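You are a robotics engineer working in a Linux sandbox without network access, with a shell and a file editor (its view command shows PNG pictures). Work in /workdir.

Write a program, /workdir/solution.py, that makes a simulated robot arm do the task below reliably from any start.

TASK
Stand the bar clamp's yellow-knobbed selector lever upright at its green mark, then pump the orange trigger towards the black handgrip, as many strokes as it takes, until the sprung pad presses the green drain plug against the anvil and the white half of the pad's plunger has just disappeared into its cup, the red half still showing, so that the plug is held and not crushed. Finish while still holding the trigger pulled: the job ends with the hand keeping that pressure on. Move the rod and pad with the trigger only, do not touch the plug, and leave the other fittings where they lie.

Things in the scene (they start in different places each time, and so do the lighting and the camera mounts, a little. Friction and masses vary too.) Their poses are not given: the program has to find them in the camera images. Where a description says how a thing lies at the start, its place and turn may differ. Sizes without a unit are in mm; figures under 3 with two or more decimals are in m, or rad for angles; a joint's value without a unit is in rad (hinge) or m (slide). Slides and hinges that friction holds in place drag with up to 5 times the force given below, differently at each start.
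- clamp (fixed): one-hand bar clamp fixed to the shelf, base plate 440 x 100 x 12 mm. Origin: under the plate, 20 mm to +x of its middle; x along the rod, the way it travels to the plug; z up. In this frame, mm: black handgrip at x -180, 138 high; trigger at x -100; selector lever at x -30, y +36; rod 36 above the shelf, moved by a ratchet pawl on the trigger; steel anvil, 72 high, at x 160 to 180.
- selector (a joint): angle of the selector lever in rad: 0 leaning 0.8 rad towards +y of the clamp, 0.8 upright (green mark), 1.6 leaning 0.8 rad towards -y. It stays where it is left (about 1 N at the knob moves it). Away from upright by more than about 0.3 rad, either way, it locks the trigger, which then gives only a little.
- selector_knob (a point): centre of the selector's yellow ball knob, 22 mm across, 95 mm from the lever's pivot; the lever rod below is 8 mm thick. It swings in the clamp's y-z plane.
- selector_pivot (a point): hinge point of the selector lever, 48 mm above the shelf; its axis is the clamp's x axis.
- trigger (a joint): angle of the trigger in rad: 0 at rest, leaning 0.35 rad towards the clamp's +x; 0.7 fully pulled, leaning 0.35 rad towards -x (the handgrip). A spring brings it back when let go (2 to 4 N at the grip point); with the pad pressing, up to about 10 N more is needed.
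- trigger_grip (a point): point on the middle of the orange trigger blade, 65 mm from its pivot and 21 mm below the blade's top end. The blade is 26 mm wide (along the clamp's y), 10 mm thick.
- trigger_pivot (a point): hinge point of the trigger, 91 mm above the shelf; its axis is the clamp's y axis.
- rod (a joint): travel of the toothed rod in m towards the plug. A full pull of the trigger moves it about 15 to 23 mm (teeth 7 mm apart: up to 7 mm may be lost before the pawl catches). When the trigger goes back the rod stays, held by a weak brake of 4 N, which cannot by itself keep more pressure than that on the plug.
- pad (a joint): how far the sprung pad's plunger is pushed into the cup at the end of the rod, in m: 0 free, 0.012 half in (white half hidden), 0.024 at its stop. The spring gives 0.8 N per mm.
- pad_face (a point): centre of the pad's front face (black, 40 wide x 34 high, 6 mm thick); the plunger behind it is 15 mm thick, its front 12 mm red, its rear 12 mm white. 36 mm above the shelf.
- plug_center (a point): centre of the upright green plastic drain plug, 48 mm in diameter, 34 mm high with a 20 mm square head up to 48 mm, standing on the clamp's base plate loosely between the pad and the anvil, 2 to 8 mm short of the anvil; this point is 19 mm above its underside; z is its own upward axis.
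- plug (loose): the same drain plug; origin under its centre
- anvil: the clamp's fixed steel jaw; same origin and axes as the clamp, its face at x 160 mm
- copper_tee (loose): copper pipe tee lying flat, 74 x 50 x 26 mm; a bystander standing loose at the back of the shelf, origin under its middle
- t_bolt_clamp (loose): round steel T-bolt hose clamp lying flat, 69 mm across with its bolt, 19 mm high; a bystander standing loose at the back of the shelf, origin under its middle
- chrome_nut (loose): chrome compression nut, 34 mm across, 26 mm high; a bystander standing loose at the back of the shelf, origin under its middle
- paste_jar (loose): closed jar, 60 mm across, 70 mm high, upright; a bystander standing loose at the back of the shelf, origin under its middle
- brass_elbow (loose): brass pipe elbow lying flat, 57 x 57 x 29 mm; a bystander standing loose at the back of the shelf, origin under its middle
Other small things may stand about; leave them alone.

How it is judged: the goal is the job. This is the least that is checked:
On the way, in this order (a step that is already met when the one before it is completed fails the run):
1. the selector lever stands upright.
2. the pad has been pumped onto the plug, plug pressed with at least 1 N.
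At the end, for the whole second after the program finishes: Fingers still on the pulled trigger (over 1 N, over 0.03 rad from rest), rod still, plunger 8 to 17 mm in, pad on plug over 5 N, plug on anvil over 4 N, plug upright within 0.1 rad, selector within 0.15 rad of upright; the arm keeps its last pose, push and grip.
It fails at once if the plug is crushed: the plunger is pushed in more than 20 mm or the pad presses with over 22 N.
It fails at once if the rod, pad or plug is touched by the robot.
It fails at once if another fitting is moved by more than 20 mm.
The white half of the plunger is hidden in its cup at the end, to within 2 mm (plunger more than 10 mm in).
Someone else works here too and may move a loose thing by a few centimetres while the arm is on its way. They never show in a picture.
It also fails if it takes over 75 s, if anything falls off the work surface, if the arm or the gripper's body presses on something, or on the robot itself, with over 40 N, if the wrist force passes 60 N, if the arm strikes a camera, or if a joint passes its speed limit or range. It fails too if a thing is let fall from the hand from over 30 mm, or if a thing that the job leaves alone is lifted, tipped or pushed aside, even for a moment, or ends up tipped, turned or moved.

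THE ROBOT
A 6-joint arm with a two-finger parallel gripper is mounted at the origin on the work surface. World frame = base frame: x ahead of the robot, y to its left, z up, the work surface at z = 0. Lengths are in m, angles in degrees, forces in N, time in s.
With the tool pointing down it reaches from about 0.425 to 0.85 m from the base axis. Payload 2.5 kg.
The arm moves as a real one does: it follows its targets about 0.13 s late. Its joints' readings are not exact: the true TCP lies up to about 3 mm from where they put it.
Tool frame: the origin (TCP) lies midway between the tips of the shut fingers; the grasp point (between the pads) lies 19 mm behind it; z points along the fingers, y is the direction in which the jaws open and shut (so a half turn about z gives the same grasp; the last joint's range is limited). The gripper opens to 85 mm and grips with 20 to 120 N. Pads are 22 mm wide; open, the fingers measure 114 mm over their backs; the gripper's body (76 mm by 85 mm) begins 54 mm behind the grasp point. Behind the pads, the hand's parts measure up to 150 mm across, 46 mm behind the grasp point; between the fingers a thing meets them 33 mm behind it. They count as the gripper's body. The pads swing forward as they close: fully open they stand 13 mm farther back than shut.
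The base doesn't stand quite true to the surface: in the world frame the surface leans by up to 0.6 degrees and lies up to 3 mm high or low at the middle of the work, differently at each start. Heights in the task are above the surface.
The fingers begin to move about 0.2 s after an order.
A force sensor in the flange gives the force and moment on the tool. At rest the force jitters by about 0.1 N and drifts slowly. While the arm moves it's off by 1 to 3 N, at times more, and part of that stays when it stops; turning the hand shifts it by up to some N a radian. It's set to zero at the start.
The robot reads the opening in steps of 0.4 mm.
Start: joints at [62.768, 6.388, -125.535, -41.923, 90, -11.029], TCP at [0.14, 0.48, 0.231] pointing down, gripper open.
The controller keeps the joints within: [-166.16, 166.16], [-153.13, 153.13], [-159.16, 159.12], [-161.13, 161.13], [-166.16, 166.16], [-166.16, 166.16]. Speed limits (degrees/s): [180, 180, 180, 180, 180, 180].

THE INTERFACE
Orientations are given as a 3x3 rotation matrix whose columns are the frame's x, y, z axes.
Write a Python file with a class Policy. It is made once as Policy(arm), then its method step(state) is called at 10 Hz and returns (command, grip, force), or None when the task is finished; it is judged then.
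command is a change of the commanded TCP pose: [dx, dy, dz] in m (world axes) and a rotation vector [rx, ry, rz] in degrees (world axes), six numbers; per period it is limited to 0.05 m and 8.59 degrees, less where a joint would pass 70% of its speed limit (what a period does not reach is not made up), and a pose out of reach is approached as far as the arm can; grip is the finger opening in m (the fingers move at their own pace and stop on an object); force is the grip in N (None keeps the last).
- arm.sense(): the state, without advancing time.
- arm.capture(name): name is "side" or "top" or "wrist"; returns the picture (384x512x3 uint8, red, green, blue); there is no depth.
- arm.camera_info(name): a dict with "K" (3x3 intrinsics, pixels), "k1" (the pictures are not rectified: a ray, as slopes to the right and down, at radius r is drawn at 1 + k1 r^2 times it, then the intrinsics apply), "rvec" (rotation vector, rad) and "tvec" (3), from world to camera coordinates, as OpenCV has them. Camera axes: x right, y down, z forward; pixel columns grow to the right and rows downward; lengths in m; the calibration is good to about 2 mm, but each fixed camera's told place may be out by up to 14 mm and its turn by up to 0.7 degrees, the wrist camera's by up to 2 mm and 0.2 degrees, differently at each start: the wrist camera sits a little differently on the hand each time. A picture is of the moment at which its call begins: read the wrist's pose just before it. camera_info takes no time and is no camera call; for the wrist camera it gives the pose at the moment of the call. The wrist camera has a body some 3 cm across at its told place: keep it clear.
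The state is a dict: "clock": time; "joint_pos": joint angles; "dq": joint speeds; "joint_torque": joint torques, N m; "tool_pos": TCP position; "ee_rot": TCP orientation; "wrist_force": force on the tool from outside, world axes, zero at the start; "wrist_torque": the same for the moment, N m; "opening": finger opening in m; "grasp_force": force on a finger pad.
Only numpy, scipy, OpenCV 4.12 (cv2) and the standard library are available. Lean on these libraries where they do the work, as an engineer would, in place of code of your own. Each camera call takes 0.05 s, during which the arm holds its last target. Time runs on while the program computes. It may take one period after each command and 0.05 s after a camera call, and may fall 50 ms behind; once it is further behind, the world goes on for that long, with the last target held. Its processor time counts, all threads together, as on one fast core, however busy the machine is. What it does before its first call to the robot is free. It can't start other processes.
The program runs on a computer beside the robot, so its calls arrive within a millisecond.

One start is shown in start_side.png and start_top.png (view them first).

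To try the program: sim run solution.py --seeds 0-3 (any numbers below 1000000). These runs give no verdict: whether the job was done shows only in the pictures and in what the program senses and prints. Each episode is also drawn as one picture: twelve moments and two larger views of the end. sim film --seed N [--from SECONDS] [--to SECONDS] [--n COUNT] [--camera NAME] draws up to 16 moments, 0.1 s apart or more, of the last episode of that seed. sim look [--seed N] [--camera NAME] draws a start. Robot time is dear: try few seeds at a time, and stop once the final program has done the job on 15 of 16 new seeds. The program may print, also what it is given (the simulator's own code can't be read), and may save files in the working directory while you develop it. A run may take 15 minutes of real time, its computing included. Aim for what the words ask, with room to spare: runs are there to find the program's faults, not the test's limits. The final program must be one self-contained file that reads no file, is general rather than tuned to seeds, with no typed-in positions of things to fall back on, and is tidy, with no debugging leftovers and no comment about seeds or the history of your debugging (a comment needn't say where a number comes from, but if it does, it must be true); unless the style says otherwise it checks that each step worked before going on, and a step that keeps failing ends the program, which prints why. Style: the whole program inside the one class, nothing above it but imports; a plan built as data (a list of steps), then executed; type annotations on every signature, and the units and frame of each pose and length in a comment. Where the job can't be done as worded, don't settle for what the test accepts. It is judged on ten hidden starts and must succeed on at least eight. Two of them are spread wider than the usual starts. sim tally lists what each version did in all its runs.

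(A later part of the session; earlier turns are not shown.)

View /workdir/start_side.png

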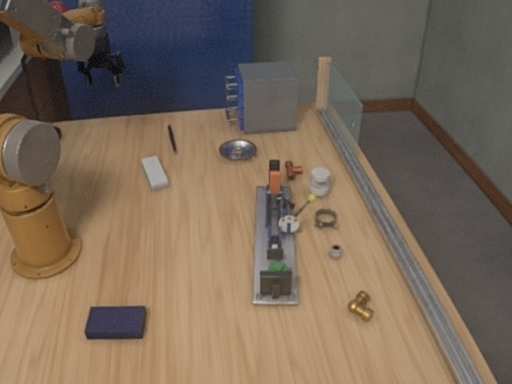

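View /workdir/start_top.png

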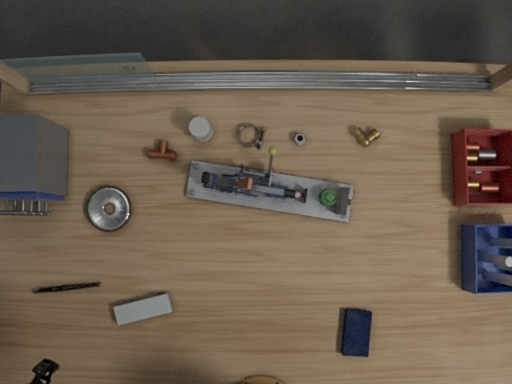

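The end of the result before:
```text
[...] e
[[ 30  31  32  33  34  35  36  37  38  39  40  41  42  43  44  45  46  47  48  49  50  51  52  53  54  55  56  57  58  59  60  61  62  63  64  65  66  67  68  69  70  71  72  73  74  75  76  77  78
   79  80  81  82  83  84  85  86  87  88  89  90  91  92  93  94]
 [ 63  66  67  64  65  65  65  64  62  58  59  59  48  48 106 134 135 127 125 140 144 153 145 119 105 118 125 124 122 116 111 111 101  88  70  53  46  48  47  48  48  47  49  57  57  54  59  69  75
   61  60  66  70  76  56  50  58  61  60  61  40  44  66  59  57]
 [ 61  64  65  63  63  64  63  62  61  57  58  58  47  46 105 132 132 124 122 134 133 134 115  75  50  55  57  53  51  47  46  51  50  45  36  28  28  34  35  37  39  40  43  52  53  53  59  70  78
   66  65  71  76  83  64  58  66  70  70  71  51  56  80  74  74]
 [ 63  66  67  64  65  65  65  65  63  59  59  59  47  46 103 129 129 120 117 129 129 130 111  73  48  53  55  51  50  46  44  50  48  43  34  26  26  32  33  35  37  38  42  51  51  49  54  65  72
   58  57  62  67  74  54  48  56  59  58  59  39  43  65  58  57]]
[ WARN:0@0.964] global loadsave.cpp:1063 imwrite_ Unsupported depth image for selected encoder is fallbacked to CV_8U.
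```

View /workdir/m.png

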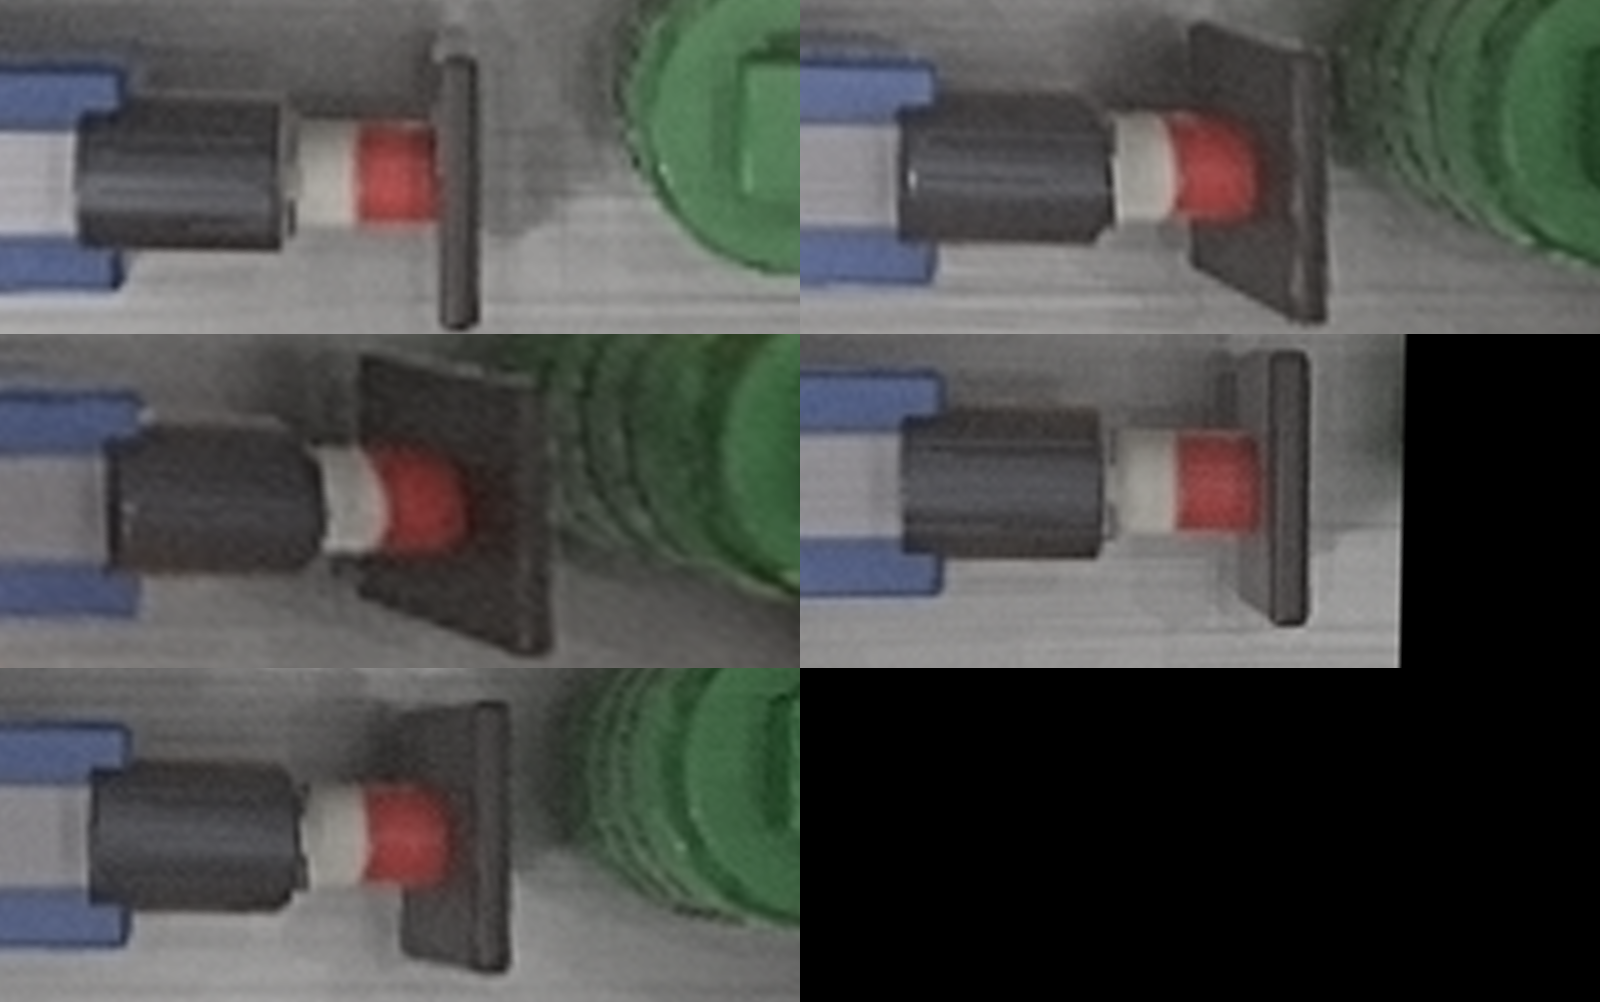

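```bash
cd /workdir; cat > solution.py <<'E'
from typing import Any, Callable, Iterator, Optional

import cv2
import numpy as np
from scipy.ndimage import gaussian_filter1d
from scipy.optimize import least_squares
from scipy.spatial.transform import Rotation


class Policy:
    """Stands the bar clamp's selector upright, then pumps its trigger until the plug is held.

    Lengths are in m, angles in rad, forces in N and times in s. Frames:
      world: the robot's base frame.
      clamp: origin under the base plate, x along the rod towards the plug, z up.
      tool:  origin at the TCP, z along the fingers, y along the jaws' travel.
    """

    Pose = tuple[np.ndarray, Rotation]  # TCP position (m) and orientation; frame given where used
    View = tuple[np.ndarray, dict]      # RGB picture and the camera_info of its moment
    Motion = Iterator[np.ndarray]       # one command per period: shift (m), turn (degrees), world axes

    # The clamp: m and rad, clamp frame.
    PLATE_CENTRE = np.array([-0.020, 0.0, 0.012])  # middle of the plate's top face
    PLATE_HALF = np.array([0.220, 0.050])          # half its length and width
    SELECTOR_PIVOT = np.array([-0.030, 0.036, 0.048])
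    SELECTOR_LENGTH = 0.095
    KNOB_RADIUS = 0.011
    TRIGGER_PIVOT = np.array([-0.100, 0.0, 0.091])
    TRIGGER_LENGTH = 0.086       # pivot to the blade's top end
    TRIGGER_THICKNESS = 0.010
    TRIGGER_REST_LEAN = 0.35     # towards +x
    ROD_HEIGHT = 0.036
    ROD_PER_RAD = 0.034          # most rod travel per rad of trigger
    PLUNGER_RADIUS = 0.0075
    CUP_RADIUS = 0.011
    BAND_LENGTH = 0.012          # each of the plunger's two halves
    SEATED_X = 0.106             # x of the pad's back when it holds the plug on the anvil

    # The work.
    SURVEY_POINT = np.array([-0.030, -0.035, 0.300])  # TCP, m, clamp frame: whole plate in view
    CLEAR_HEIGHT = 0.215         # TCP z, m, clamp frame: above every part of the clamp
    KNOB_OPENING = 0.046         # m
    TRIGGER_OPENING = 0.036      # m
    GRIP_FORCE = 20.0            # N
    UPRIGHT_WITHIN = 0.06        # rad of selector lean
    RELEASED = -0.08             # rad of trigger: the finger stands just clear of the blade
    PULLED = 0.63                # rad of trigger: short of its hard stop
    DEPTH_GOAL = 0.0130          # m of plunger in the cup
    DEPTH_SLACK = 0.0005         # m short of the goal that counts as there
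    DEPTH_RANGE = (0.0115, 0.0160)  # m, accepted while holding
    MAX_STROKES = 10
    FORCE_LIMIT = 28.0           # N of change in wrist force during a move that may touch
    TIME_LIMIT = 72.0            # s

    def __init__(self, arm: Any) -> None:
        self.arm = arm
        self.state = arm.sense()
        self.target = self._tcp()             # commanded TCP pose, world frame
        self.opening = self.KNOB_OPENING      # commanded finger opening, m
        self.clamp = np.zeros(4)              # x, y, z (m) and yaw (rad) of the clamp, world frame
        self.trigger = self.RELEASED          # trigger angle the finger is commanded to, rad
        self.free_band = self.BAND_LENGTH     # length the whole red band seems to have, m
        self.free_force = np.zeros(3)         # wrist force with the trigger released, N, world axes
        plan = [  # (name, action, attempts)
            ("find the clamp", self._find_clamp, 3),
            ("go to the clamp", self._go_to_clamp, 2),
            ("survey the clamp", self._survey_clamp, 4),
            ("stand the selector upright", self._stand_selector, 4),
            ("put a finger before the trigger", self._reach_trigger, 2),
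            ("pump the pad onto the plug and hold it", self._pump, 2),
        ]
        self.commands = self._execute(plan)

    def step(self, state: dict) -> Optional[tuple[np.ndarray, float, float]]:
        self.state = state
        if state["clock"] > self.TIME_LIMIT:
            print("Stopped: out of time.")
            return None
        command = next(self.commands, None)
        return None if command is None else (command, self.opening, self.GRIP_FORCE)

    def _execute(self, plan: list[tuple[str, Callable[[], Motion], int]]) -> Motion:
        """Runs the steps in order; a step raises RuntimeError when its own check fails."""
        for name, action, attempts in plan:
            for attempt in range(1, attempts + 1):
                try:
                    yield from action()
                    break
                except RuntimeError as fault:
                    reason = str(fault)
                    print(f"Attempt {attempt} to {name}: {reason}.")
                    yield from self._wait(1)
            else:
                print(f"Stopped: could not {name}: {reason}.")
                return

    # ---------------------------------------------------------------- steps

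    def _find_clamp(self) -> Motion:
        """Places the clamp roughly: a grey rectangle on wood, with the green plug at its +x end."""
        yield from self._wait(1)
        view = self._look("top")
        cell = 0.005  # m
        x, y = np.meshgrid(np.arange(0.25, 0.95, cell), np.arange(-0.5, 0.5, cell))  # world, in reach
        grid = np.stack([x, y, np.full_like(x, self.PLATE_CENTRE[2])], axis=-1)
        wood = np.clip(self._woodiness(self._sample(view, grid)) / 0.10, 0, 1)
        u, v = np.meshgrid(*[np.arange(-52, 53) * cell] * 2)
        matches = []
        for yaw in np.radians(np.arange(0, 180, 3)):
            beyond = np.maximum(np.abs(u * np.cos(yaw) + v * np.sin(yaw)) - self.PLATE_HALF[0],
                                np.abs(v * np.cos(yaw) - u * np.sin(yaw)) - self.PLATE_HALF[1])
            plate, rim = beyond < 0, (beyond >= 0) & (beyond < 0.020)
            kernel = (rim / rim.sum() - plate / plate.sum()).astype(np.float32)
            _, score, _, (column, row) = cv2.minMaxLoc(cv2.filter2D(wood, -1, kernel))
            matches.append((score, yaw, row, column))
        score, yaw, row, column = max(matches)
        if score < 0.3:
            raise RuntimeError("no base plate in the top picture")

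        u, v = np.meshgrid(np.arange(0.06, 0.18, cell), np.arange(-0.04, 0.04, cell))
        plug_zone = np.stack([u, v, np.full_like(u, self.ROD_HEIGHT)], axis=-1)  # clamp frame
        ends = []
        for heading in (yaw, yaw - np.pi):
            origin = grid[row, column] - Rotation.from_euler("z", heading).apply(self.PLATE_CENTRE)
            self.clamp = np.append(origin, heading)
            red, green, blue = self._sample(view, self._to_world(plug_zone)).T
            ends.append((np.mean(green > 1.1 * np.maximum(red, blue) + 2), self.clamp))
        share, self.clamp = max(ends, key=lambda end: end[0])
        if share < 0.02:
            raise RuntimeError("no green plug on the base plate")

    def _go_to_clamp(self) -> Motion:
        """Swings about the base axis to the survey pose."""
        start, goal = self.target, self._pose_to_world(self._survey_pose())
        ends = [complex(*pose[0][:2]) for pose in (start, goal)]  # x + iy, m, world frame

        def swing(share: float) -> Policy.Pose:
            position, turn = self._between(start, goal, share)
            flat = ends[0] * (ends[1] / ends[0]) ** share
            return np.array([flat.real, flat.imag, position[2]]), turn

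        yield from self._follow(swing, self._periods(start, goal, 0.30))
        yield from self._wait(6)
        self.target = self._tcp()  # at rest and touching nothing, the arm is at its target
        if np.linalg.norm(self.target[0] - goal[0]) > 0.03:
            raise RuntimeError("the arm did not get there")

    def _survey_clamp(self) -> Motion:
        """Places the clamp closely from the wrist camera, looking again once centred on it."""
        for _ in range(3):
            yield from self._move(self._survey_pose())
            yield from self._settle()
            before = self.clamp
            self.clamp = self._fit_plate(self._look("wrist"))
            if np.linalg.norm(self.clamp[:3] - before[:3]) < 0.005:
                return
        raise RuntimeError("the plate's place does not repeat from look to look")

    def _stand_selector(self) -> Motion:
        """Straddles the knob and walks it upright with one pad."""
        self.opening = self.KNOB_OPENING
        lean = self._selector_lean(self._look("wrist"))
        if abs(lean) > self.UPRIGHT_WITHIN:
            side = float(np.sign(lean))
            clearance = 0.10 * side  # rad: the pad starts and leaves this far from the knob
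            start = self._knob_pose(lean + clearance, side)
            yield from self._move(self._above(start))
            try:
                yield from self._move(start, 0.10, guarded=True)
                yield from self._follow(
                    lambda share: self._pose_to_world(self._knob_pose((lean + clearance) * (1 - share), side)),
                    8 + int(20 * abs(lean)), guarded=True)
                yield from self._wait(3)
                yield from self._move(self._knob_pose(clearance, side), 0.05)
            except RuntimeError:
                yield from self._rise()
                raise
            yield from self._rise()
            lean = self._selector_lean(self._look("wrist"))
        if abs(lean) > self.UPRIGHT_WITHIN:
            raise RuntimeError(f"it leans {lean:.2f} rad")

    def _reach_trigger(self) -> Motion:
        """Straddles the trigger's top end and measures the red band while the pad is free."""
        self.opening = self.TRIGGER_OPENING
        pose = self._trigger_pose(self.RELEASED)
        yield from self._move(self._above(pose))
        yield from self._wait(2)
        try:
            yield from self._move(pose, 0.06, guarded=True)
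            yield from self._settle()
            self.free_band = float(np.median([self._red_band(self._look("wrist"))[1] for _ in range(3)]))
            if abs(self.free_band - self.BAND_LENGTH) > 0.003:
                raise RuntimeError(f"the red band seems {self.free_band * 1000:.1f} mm long")
        except RuntimeError:
            yield from self._rise()
            raise

    def _pump(self) -> Motion:
        """Strokes the trigger until the plunger is at its depth, and stays there."""
        idle_strokes = 0
        for _ in range(self.MAX_STROKES):
            yield from self._turn_trigger(self.RELEASED)
            self.free_force = np.array(self.state["wrist_force"])
            first_x, first_depth = pad_x, depth = self._gauge()
            # A last stroke must carry the rod some way, so that the trigger ends well off its rest.
            goal = max(self.DEPTH_GOAL, min(depth + 0.0025, self.DEPTH_GOAL + 0.0015))
            while self.trigger < self.PULLED and depth < goal - self.DEPTH_SLACK:
                # Even with the pawl engaged, no advance can take the plunger past the goal.
                room = goal - depth + max(0.0, self.SEATED_X - 0.006 - pad_x)
                yield from self._turn_trigger(min(self.trigger + room / self.ROD_PER_RAD, self.PULLED))
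                pad_x, depth = self._gauge()
            if depth >= self.DEPTH_GOAL - 2 * self.DEPTH_SLACK:
                yield from self._confirm_hold()
                return
            advanced = pad_x - first_x + depth - first_depth > 0.002
            idle_strokes = 0 if advanced else idle_strokes + 1
            if idle_strokes == 2:
                raise RuntimeError("the rod does not advance")
        raise RuntimeError("too many strokes")

    def _confirm_hold(self) -> Motion:
        """Checks that the plunger stays at its depth with the finger loaded."""
        yield from self._wait(5)
        pad_x, depth = self._gauge()
        pull = float(np.linalg.norm(self.state["wrist_force"] - self.free_force))
        if not self.DEPTH_RANGE[0] <= depth <= self.DEPTH_RANGE[1]:
            raise RuntimeError(f"the plunger is {depth * 1000:.1f} mm in")
        if abs(pad_x - self.SEATED_X) > 0.012:
            raise RuntimeError("the pad is not where it would hold the plug on the anvil")
        if pull < 1.5:
            raise RuntimeError("the finger feels no trigger")
        print(f"Holding: plunger {depth * 1000:.1f} mm in, trigger at {self.trigger:.2f} rad, pull {pull:.1f} N.")

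    # ---------------------------------------------------------------- hand poses (m, clamp frame)

    def _survey_pose(self) -> Pose:
        """Pointing down with the jaws along the rod, which then runs across the picture."""
        return self.SURVEY_POINT, Rotation.from_euler("ZX", [np.pi / 2, np.pi])

    def _knob_centre(self, lean: float) -> np.ndarray:
        """Centre of the knob with the selector leaning by `lean` (rad) towards +y."""
        return self.SELECTOR_PIVOT + self.SELECTOR_LENGTH * np.array([0.0, np.sin(lean), np.cos(lean)])

    def _knob_pose(self, lean: float, side: float) -> Pose:
        """One pad on the knob, from its +y (side 1) or -y (side -1) side.

        The hand leans away from the trigger and a little with the lever. The pad slides up the
        knob as the lever rises, so that friction lifts the lever and cannot jam it.
        """
        turn = Rotation.from_euler("XYX", [-0.25 * lean, 0.15, np.pi])
        across = side * (self.KNOB_OPENING / 2 - self.KNOB_RADIUS)
        return self._knob_centre(lean) + turn.apply([0.0, across, 0.012 + 0.010 * abs(lean)]), turn

    def _trigger_pose(self, angle: float) -> Pose:
        """The +x pad on the blade's top front edge, with the trigger at `angle` (rad).

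        The hand leans back to bring the plunger into view, and sideways so that the camera looks
        past the knob. The pad slides up the edge as it pulls, so that friction helps it.
        """
        blade = Rotation.from_euler("y", self.TRIGGER_REST_LEAN - angle)
        edge = self.TRIGGER_PIVOT + blade.apply([self.TRIGGER_THICKNESS / 2, 0.0, self.TRIGGER_LENGTH])
        turn = Rotation.from_euler("YXZX", [0, 0, 0, 0]) if False else (
            Rotation.from_euler("YX", [-0.12 - 0.35 * angle, 0.26]) * self._survey_pose()[1])
        return edge + turn.apply([0.0, -self.TRIGGER_OPENING / 2, 0.018 - 0.005 * angle]), turn

    def _above(self, pose: Pose) -> Pose:
        """The same pose lifted clear of the clamp."""
        return np.append(pose[0][:2], self.CLEAR_HEIGHT), pose[1]

    # ---------------------------------------------------------------- frames

    def _tcp(self) -> Pose:
        """Measured TCP pose, world frame."""
        return np.array(self.state["tool_pos"]), Rotation.from_matrix(self.state["ee_rot"])

    def _to_world(self, points: np.ndarray) -> np.ndarray:
        """Points (..., 3) in m, from the clamp frame to the world frame."""
        return points @ Rotation.from_euler("z", self.clamp[3]).as_matrix().T + self.clamp[:3]

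    def _to_clamp(self, points: np.ndarray) -> np.ndarray:
        """Points (..., 3) in m, from the world frame to the clamp frame."""
        return (points - self.clamp[:3]) @ Rotation.from_euler("z", self.clamp[3]).as_matrix()

    def _pose_to_world(self, pose: Pose) -> Pose:
        """A pose from the clamp frame to the world frame."""
        return self._to_world(pose[0]), Rotation.from_euler("z", self.clamp[3]) * pose[1]

    # ---------------------------------------------------------------- motion

    @staticmethod
    def _between(start: Pose, goal: Pose, share: float) -> Pose:
        """The pose `share` of the way from start to goal, in their common frame."""
        turn = Rotation.from_rotvec((goal[1] * start[1].inv()).as_rotvec() * share)
        return start[0] + (goal[0] - start[0]) * share, turn * start[1]

    @staticmethod
    def _periods(start: Pose, goal: Pose, speed: float) -> int:
        """Periods of 0.1 s that a move needs at a mean `speed` (m/s) and at most 0.8 rad/s."""
        seconds = max(np.linalg.norm(goal[0] - start[0]) / speed, (goal[1] * start[1].inv()).magnitude() / 0.8)
        return 2 + int(seconds / 0.1)

    def _follow(self, path: Callable[[float], Pose], periods: int, guarded: bool = False) -> Motion:
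        """Eases along path(0..1), world frame; if guarded, backs up and fails on a large force."""
        force = np.array(self.state["wrist_force"])
        trail = [self.target]
        for share in np.linspace(0, 1, periods + 1)[1:]:
            trail.append(path(share * share * (3 - 2 * share)))
            yield self._command(trail[-1])
            if guarded and np.linalg.norm(self.state["wrist_force"] - force) > self.FORCE_LIMIT:
                yield self._command(trail[max(0, len(trail) - 4)])
                raise RuntimeError("the hand met too much force")

    def _command(self, pose: Pose) -> np.ndarray:
        """The command that makes `pose` (world frame) the target."""
        previous, self.target = self.target, pose
        return np.append(pose[0] - previous[0], (pose[1] * previous[1].inv()).as_rotvec(degrees=True))

    def _move(self, pose: Pose, speed: float = 0.15, guarded: bool = False) -> Motion:
        """Goes straight to `pose` (clamp frame) at a mean `speed` (m/s)."""
        start, goal = self.target, self._pose_to_world(pose)
        yield from self._follow(lambda share: self._between(start, goal, share),
                                self._periods(start, goal, speed), guarded)

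    def _rise(self) -> Motion:
        """Lifts the hand straight up, clear of the clamp."""
        turn = Rotation.from_euler("z", -self.clamp[3]) * self.target[1]
        yield from self._move(self._above((self._to_clamp(self.target[0]), turn)))
        yield from self._settle()

    def _turn_trigger(self, angle: float) -> Motion:
        """Takes the finger along the trigger's arc to `angle` (rad) and lets the arm catch up."""
        start = self.trigger

        def arc(share: float) -> Policy.Pose:
            self.trigger = angle - (angle - start) * (1 - share)
            return self._pose_to_world(self._trigger_pose(self.trigger))

        rate = 0.04 if angle > start else 0.07  # rad per period
        yield from self._follow(arc, 1 + int(abs(angle - start) / rate), guarded=angle > start)
        yield from self._wait(3)

    def _settle(self) -> Motion:
        """Lets the arm come to rest and checks that it is at its target."""
        yield from self._wait(4)
        reached = self._tcp()
        if np.linalg.norm(reached[0] - self.target[0]) > 0.004:
            self.target = reached
            raise RuntimeError("the arm did not reach its target")

    @staticmethod
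    def _wait(periods: int) -> Motion:
        for _ in range(periods):
            yield np.zeros(6)

    # ---------------------------------------------------------------- vision

    def _look(self, camera: str) -> View:
        info = self.arm.camera_info(camera)
        return self.arm.capture(camera).astype(np.float32), info

    @staticmethod
    def _eye(view: View) -> np.ndarray:
        """The camera's place, m, world frame."""
        return -Rotation.from_rotvec(view[1]["rvec"]).inv().apply(view[1]["tvec"])

    @staticmethod
    def _project(view: View, points: np.ndarray) -> np.ndarray:
        """Pixels (..., 2) of points (..., 3) in m, world frame."""
        info = view[1]
        pixels, _ = cv2.projectPoints(points.reshape(-1, 3), info["rvec"], info["tvec"], info["K"],
                                      np.array([info["k1"], 0.0, 0.0, 0.0]))
        return pixels.reshape(*points.shape[:-1], 2)

    def _sample(self, view: View, points: np.ndarray) -> np.ndarray:
        """Colours seen at a grid of points (rows, columns, 3) in m, world frame."""
        pixels = self._project(view, points).astype(np.float32)
        return cv2.remap(view[0], pixels, None, cv2.INTER_LINEAR, borderMode=cv2.BORDER_REPLICATE)

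    @staticmethod
    def _woodiness(colours: np.ndarray) -> np.ndarray:
        """High on the wooden shelf, lit or shaded; near zero on steel."""
        return (colours[..., 0] - colours[..., 2]) / (colours.sum(axis=-1) + 30)

    def _fit_plate(self, view: View) -> np.ndarray:
        """The clamp's x, y, z (m) and yaw (rad), world frame, from the outline of its plate."""
        length, width = self.PLATE_HALF
        outline = [((x, side * width, 0), (0, side, 0)) for side in (-1, 1)
                   for x in np.linspace(-0.95, 0.95, 40) * length]
        outline += [((side * length, y, 0), (side, 0, 0)) for side in (-1, 1)
                    for y in np.linspace(-0.92, 0.92, 24) * width]
        points, normals = np.array(outline).transpose(1, 0, 2)  # clamp frame
        points = points + self.PLATE_CENTRE
        eye, clamp = self._eye(view), self.clamp

        def misses(guess: np.ndarray, rays: np.ndarray) -> np.ndarray:
            """How far outside the outline each ray meets the plate's top face, m."""
            hits = eye + rays * ((guess[2] + self.PLATE_CENTRE[2] - eye[2]) / rays[:, 2:])
            local = Rotation.from_euler("z", -guess[3]).apply(hits - guess[:3])
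            return np.sum((local - points) * normals, axis=1)

        for reach in (0.040, 0.012, 0.004):  # m searched to each side of the outline
            lines = points[:, None] + normals[:, None] * np.linspace(-reach, reach, 81)[:, None]
            lines = lines @ Rotation.from_euler("z", clamp[3]).as_matrix().T + clamp[:3]
            rise = gaussian_filter1d(self._woodiness(self._sample(view, lines)), 0.0015 * 40 / reach,
                                     order=1, mode="nearest")
            rays = lines[np.arange(len(lines)), rise.argmax(axis=1)] - eye
            for scale in (reach / 4, 0.001):
                clamp = least_squares(misses, clamp, args=(rays,), loss="cauchy", f_scale=scale).x
        fits = np.abs(misses(clamp, rays)) < 0.002
        if min(fits[normals[:, axis] == side].mean() for axis in (0, 1) for side in (-1, 1)) < 0.2:
            raise RuntimeError("an edge of the base plate was not found")
        if abs(clamp[2]) > 0.015:
            raise RuntimeError("the outline found does not lie on the shelf")
        return clamp

    def _selector_lean(self, view: View) -> float:
        """The selector's lean towards +y, rad, from the yellow blob on the knob's arc."""
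        red, green, blue = np.moveaxis(cv2.GaussianBlur(view[0], (0, 0), 1.0), -1, 0)
        yellow = (green > 0.86 * red) & (green < 1.15 * red) & (blue < 0.68 * green) & (green > 35)
        _, _, stats, centres = cv2.connectedComponentsWithStats(yellow.astype(np.uint8))
        leans = np.arange(-0.95, 0.95, 0.005)
        arc = self._to_world(np.array([self._knob_centre(lean) for lean in leans]))
        radii = view[1]["K"][0, 0] * self.KNOB_RADIUS / np.linalg.norm(arc - self._eye(view), axis=1)
        pixels = self._project(view, arc)
        found = []
        for area, centre in zip(stats[1:, cv2.CC_STAT_AREA], centres[1:]):
            offsets = np.linalg.norm(pixels - centre, axis=1) / radii
            best = offsets.argmin()
            if offsets[best] < 0.8 and 0.4 < area / (np.pi * radii[best] ** 2) < 1.8:
                found.append((offsets[best], leans[best]))
        if not found:
            raise RuntimeError("the yellow knob is not seen")
        return float(min(found)[1])

    def _red_band(self, view: View) -> tuple[float, float]:
        """x of the red band's front end and its visible length, m, clamp frame."""
        eye = self._to_clamp(self._eye(view))
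        facing = np.array([0.0, eye[1], eye[2] - self.ROD_HEIGHT])
        facing /= np.linalg.norm(facing)
        pitch = 0.00025  # m
        xs, offsets = np.arange(0.005, 0.135, pitch), np.arange(-0.014, 0.0141, 0.001)
        strip = (np.array([0.0, 0.0, self.ROD_HEIGHT]) + self.PLUNGER_RADIUS * facing
                 + xs[:, None] * [1.0, 0.0, 0.0] + offsets[:, None, None] * np.cross(facing, [1.0, 0.0, 0.0]))
        colours = self._sample(view, self._to_world(strip))
        redness = colours[..., 0] - colours[..., 1]
        _, strength, _, (column, row) = cv2.minMaxLoc(cv2.blur(redness, (17, 11)))
        if strength < 15:
            raise RuntimeError("the plunger's red band is not seen")
        across = redness[:, max(column - 8, 0):column + 9].mean(axis=1)
        row = int(round(np.flatnonzero(across > across[row] / 2).mean()))
        profile = gaussian_filter1d(redness[max(row - 3, 0):row + 4].mean(axis=0), 2)
        outside = np.flatnonzero(profile < (profile[column] + np.median(profile)) / 2)
        behind, ahead = outside[outside < column], outside[outside > column]
        if not len(behind) or not len(ahead):
            raise RuntimeError("the plunger's red band is not wholly in view")
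        return float(xs[ahead[0]]), float(xs[ahead[0]] - xs[behind[-1] + 1])

    def _gauge(self) -> tuple[float, float]:
        """x of the pad's back (clamp frame) and the plunger's depth in its cup, both in m.

        Until the cup's rim begins to hide the red band, the depth is an upper bound.
        """
        views = [self._look("wrist") for _ in range(2)]
        pad_x, length = np.mean([self._red_band(view) for view in views], axis=0)
        eye = self._to_clamp(self._eye(views[0]))
        slant = (pad_x - length - eye[0]) / np.hypot(eye[1], eye[2] - self.ROD_HEIGHT)
        behind_rim = (self.CUP_RADIUS - self.PLUNGER_RADIUS) * slant
        return float(pad_x), float(self.BAND_LENGTH + self.free_band - length - behind_rim)
E
python3 - <<'E'
s=open('/workdir/solution.py').read()
s=s.replace('''Rotation.from_euler("YXZX", [0, 0, 0, 0]) if False else (
            Rotation.from_euler("YX", [-0.12 - 0.35 * angle, 0.26]) * self._survey_pose()[1])''','''Rotation.from_euler("YX", [-0.12 - 0.35 * angle, 0.26]) * self._survey_pose()[1]''')
open('/workdir/solution.py','w').write(s)
E
cat > tail.py <<'E'

import pickle
Base=Policy
class Policy(Base):
    def __init__(s,arm):
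        s.log=[]; s.tr=[]; np.set_printoptions(precision=4,suppress=True); super().__init__(arm)
    def _look(s,c):
        v=super()._look(c); s.log.append(dict(t=s.state['clock'],cam=c,im=v[0].astype(np.uint8),info=v[1],clamp=s.clamp.copy(),q=s.trigger,F=s.state['wrist_force'])); return v
    def _fit_plate(s,v):
        r=super()._fit_plate(v); print('%.1f plate'%s.state['clock'],r,(r-s.clamp)*1000); return r
    def _selector_lean(s,v):
        s.log[-1]['k']='sel'; r=super()._selector_lean(v); print('%.1f lean %.3f'%(s.state['clock'],r)); return r
    def _red_band(s,v):
        s.log[-1]['k']='red'; return super()._red_band(v)
    def _gauge(s):
        r=super()._gauge(); s.log[-1]['g']=r
        print('%.1f q %.2f x %.1f d %.1f F %.1f'%(s.state['clock'],s.trigger,r[0]*1e3,r[1]*1e3,np.linalg.norm(s.state['wrist_force']-s.free_force)),end=' | ' if s.trigger<s.PULLED else '\n'); return r
    def step(s,st):
        s.tr.append(np.r_[st['clock'],st['tool_pos'],s.target[0],st['wrist_force'],st['joint_pos'],st['opening'],s.trigger])
        r=super().step(st)
        if r is None:
            T=np.array(s.tr); print('free',s.free_band,'jmin',T[:,10:16].min(0).round(),'jmax',T[:,10:16].max(0).round())
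            n='d/r_%04d_%04d.pkl'%(s.clamp[0]*1e4,(s.clamp[1]+.5)*1e4); print(n)
            pickle.dump((s.log,T),open(n,'wb'))
        return r
E
cat solution.py tail.py > dev.py; sim run dev.py --seeds 1
```

```text
seed 1: ran (34.89 s, 0.09 s of it while the program computed)
  peaks (forces smoothed over 0.04 s; joint_speed as a share of its limit): {'wrist_N': 12.17, 'joint_speed': 0.36}
  printed:
    3.7 plate [ 0.6104 -0.0643  0.0089 -1.2894] [ 15.1951 -19.9506   8.8625  19.5933]
    4.5 plate [ 0.6089 -0.0632  0.005  -1.2902] [-1.4964  1.081  -3.8627 -0.7966]
    4.5 lean 0.665
    11.9 lean 0.030
    16.6 q -0.08 x 64.3 d 10.3 F 0.0 | 18.8 q 0.63 x 81.0 d 8.4 F 5.0
    20.3 q -0.08 x 83.8 d 10.0 F 0.0 | 22.2 q 0.49 x 91.0 d 8.8 F 5.3 | 23.0 q 0.63 x 94.3 d 8.2 F 5.2
    24.5 q -0.08 x 97.0 d 9.9 F 0.0 | 25.4 q 0.10 x 96.8 d 9.1 F 1.3 | 26.4 q 0.31 x 96.8 d 8.8 F 6.8 | 27.4 q 0.53 x 96.3 d 9.9 F 8.6 | 28.1 q 0.63 x 96.3 d 11.2 F 8.1
    29.6 q -0.08 x 98.5 d 9.6 F 0.0 | 30.4 q 0.06 x 97.9 d 9.4 F 1.5 | 31.3 q 0.23 x 97.3 d 9.2 F 4.4 | 32.2 q 0.43 x 97.5 d 12.3 F 10.7 | 32.9 q 0.52 x 98.3 d 12.9 F 10.7 | 33.5 q 0.52 x 98.1 d 13.0 F 10.4 | Holding: plunger 13.0 mm in, trigger at 0.52 rad, pull 10.4 N.
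    free 0.010750000000000016 jmin [ -14.    6. -128.  -97.   75.  -30.] jmax [ 63.  47. -69.  -4.  98.  65.]
    d/r_6088_4368.pkl
seed 1 drawn, picture: /workdir/pics/film_3_1.png
1 run
```

View /workdir/pics/film_3_1.png

```bash
cd /workdir; cat > vis.py <<'E'
import pickle,sys,cv2,numpy as np
from solution import Policy
P=Policy.__new__(Policy)
def load(n): return pickle.load(open(n,'rb'))
def V(l): P.clamp=l['clamp']; return l['im'].astype(np.float32),l['info']
def over(l,z=2):
    v=V(l); im=cv2.resize(l['im'][...,::-1],None,fx=z,fy=z,interpolation=cv2.INTER_CUBIC)
    a=.35-max(l['q'],0); u=np.array([np.sin(a),0,np.cos(a)]); n=np.array([np.cos(a),0,-np.sin(a)])
    pts=[(x,y,.012) for x in(-.24,-.1,0,.1,.2) for y in(-.05,.05)]+[P.TRIGGER_PIVOT+.086*u+s*.005*n+[0,t*.013,0] for s in(-1,1) for t in (-1,1)]+[P._knob_centre(t) for t in np.arange(-.8,.81,.2)]+[(.16,y,.072) for y in(-.03,0,.03)]+[(-.18,0,.138)]
    for p in P._project(v,P._to_world(np.array(pts))): cv2.circle(im,tuple(((p+.5)*z-.5).round().astype(int)),2,(255,0,255),-1)
    return im
def strip(l,x0=.03,x1=.15,r=.0003):
    v=V(l); X,Y=np.meshgrid(np.arange(x0,x1,r),np.arange(.022,-.022,-r))
    im=P._sample(v,P._to_world(np.stack([X,Y,X*0+.0435],-1)))[...,::-1].astype(np.uint8).copy()
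    if 'g' in l: cv2.putText(im,'q%.2f x%.1f d%.1f'%(l['q'],l['g'][0]*1e3,l['g'][1]*1e3),(2,14),0,.5,(0,255,255))
    return im
def grid(I,n):
    I=I+[I[0]*0]*(-len(I)%n); return np.vstack([np.hstack(I[i:i+n]) for i in range(0,len(I),n)])
if __name__=='__main__':
    L,T=load(sys.argv[1]); S=[l for l in L if l.get('k')=='sel']; G=[l for l in L if 'g' in l]
    cv2.imwrite('m.png',grid([over(S[0]),over(S[-1]),over(G[0]),over(G[-1])],2)); cv2.imwrite('n.png',grid([strip(l) for l in G],4))
E
python3 vis.py d/r_6088_4368.pkl
```

View /workdir/m.png

View /workdir/n.png

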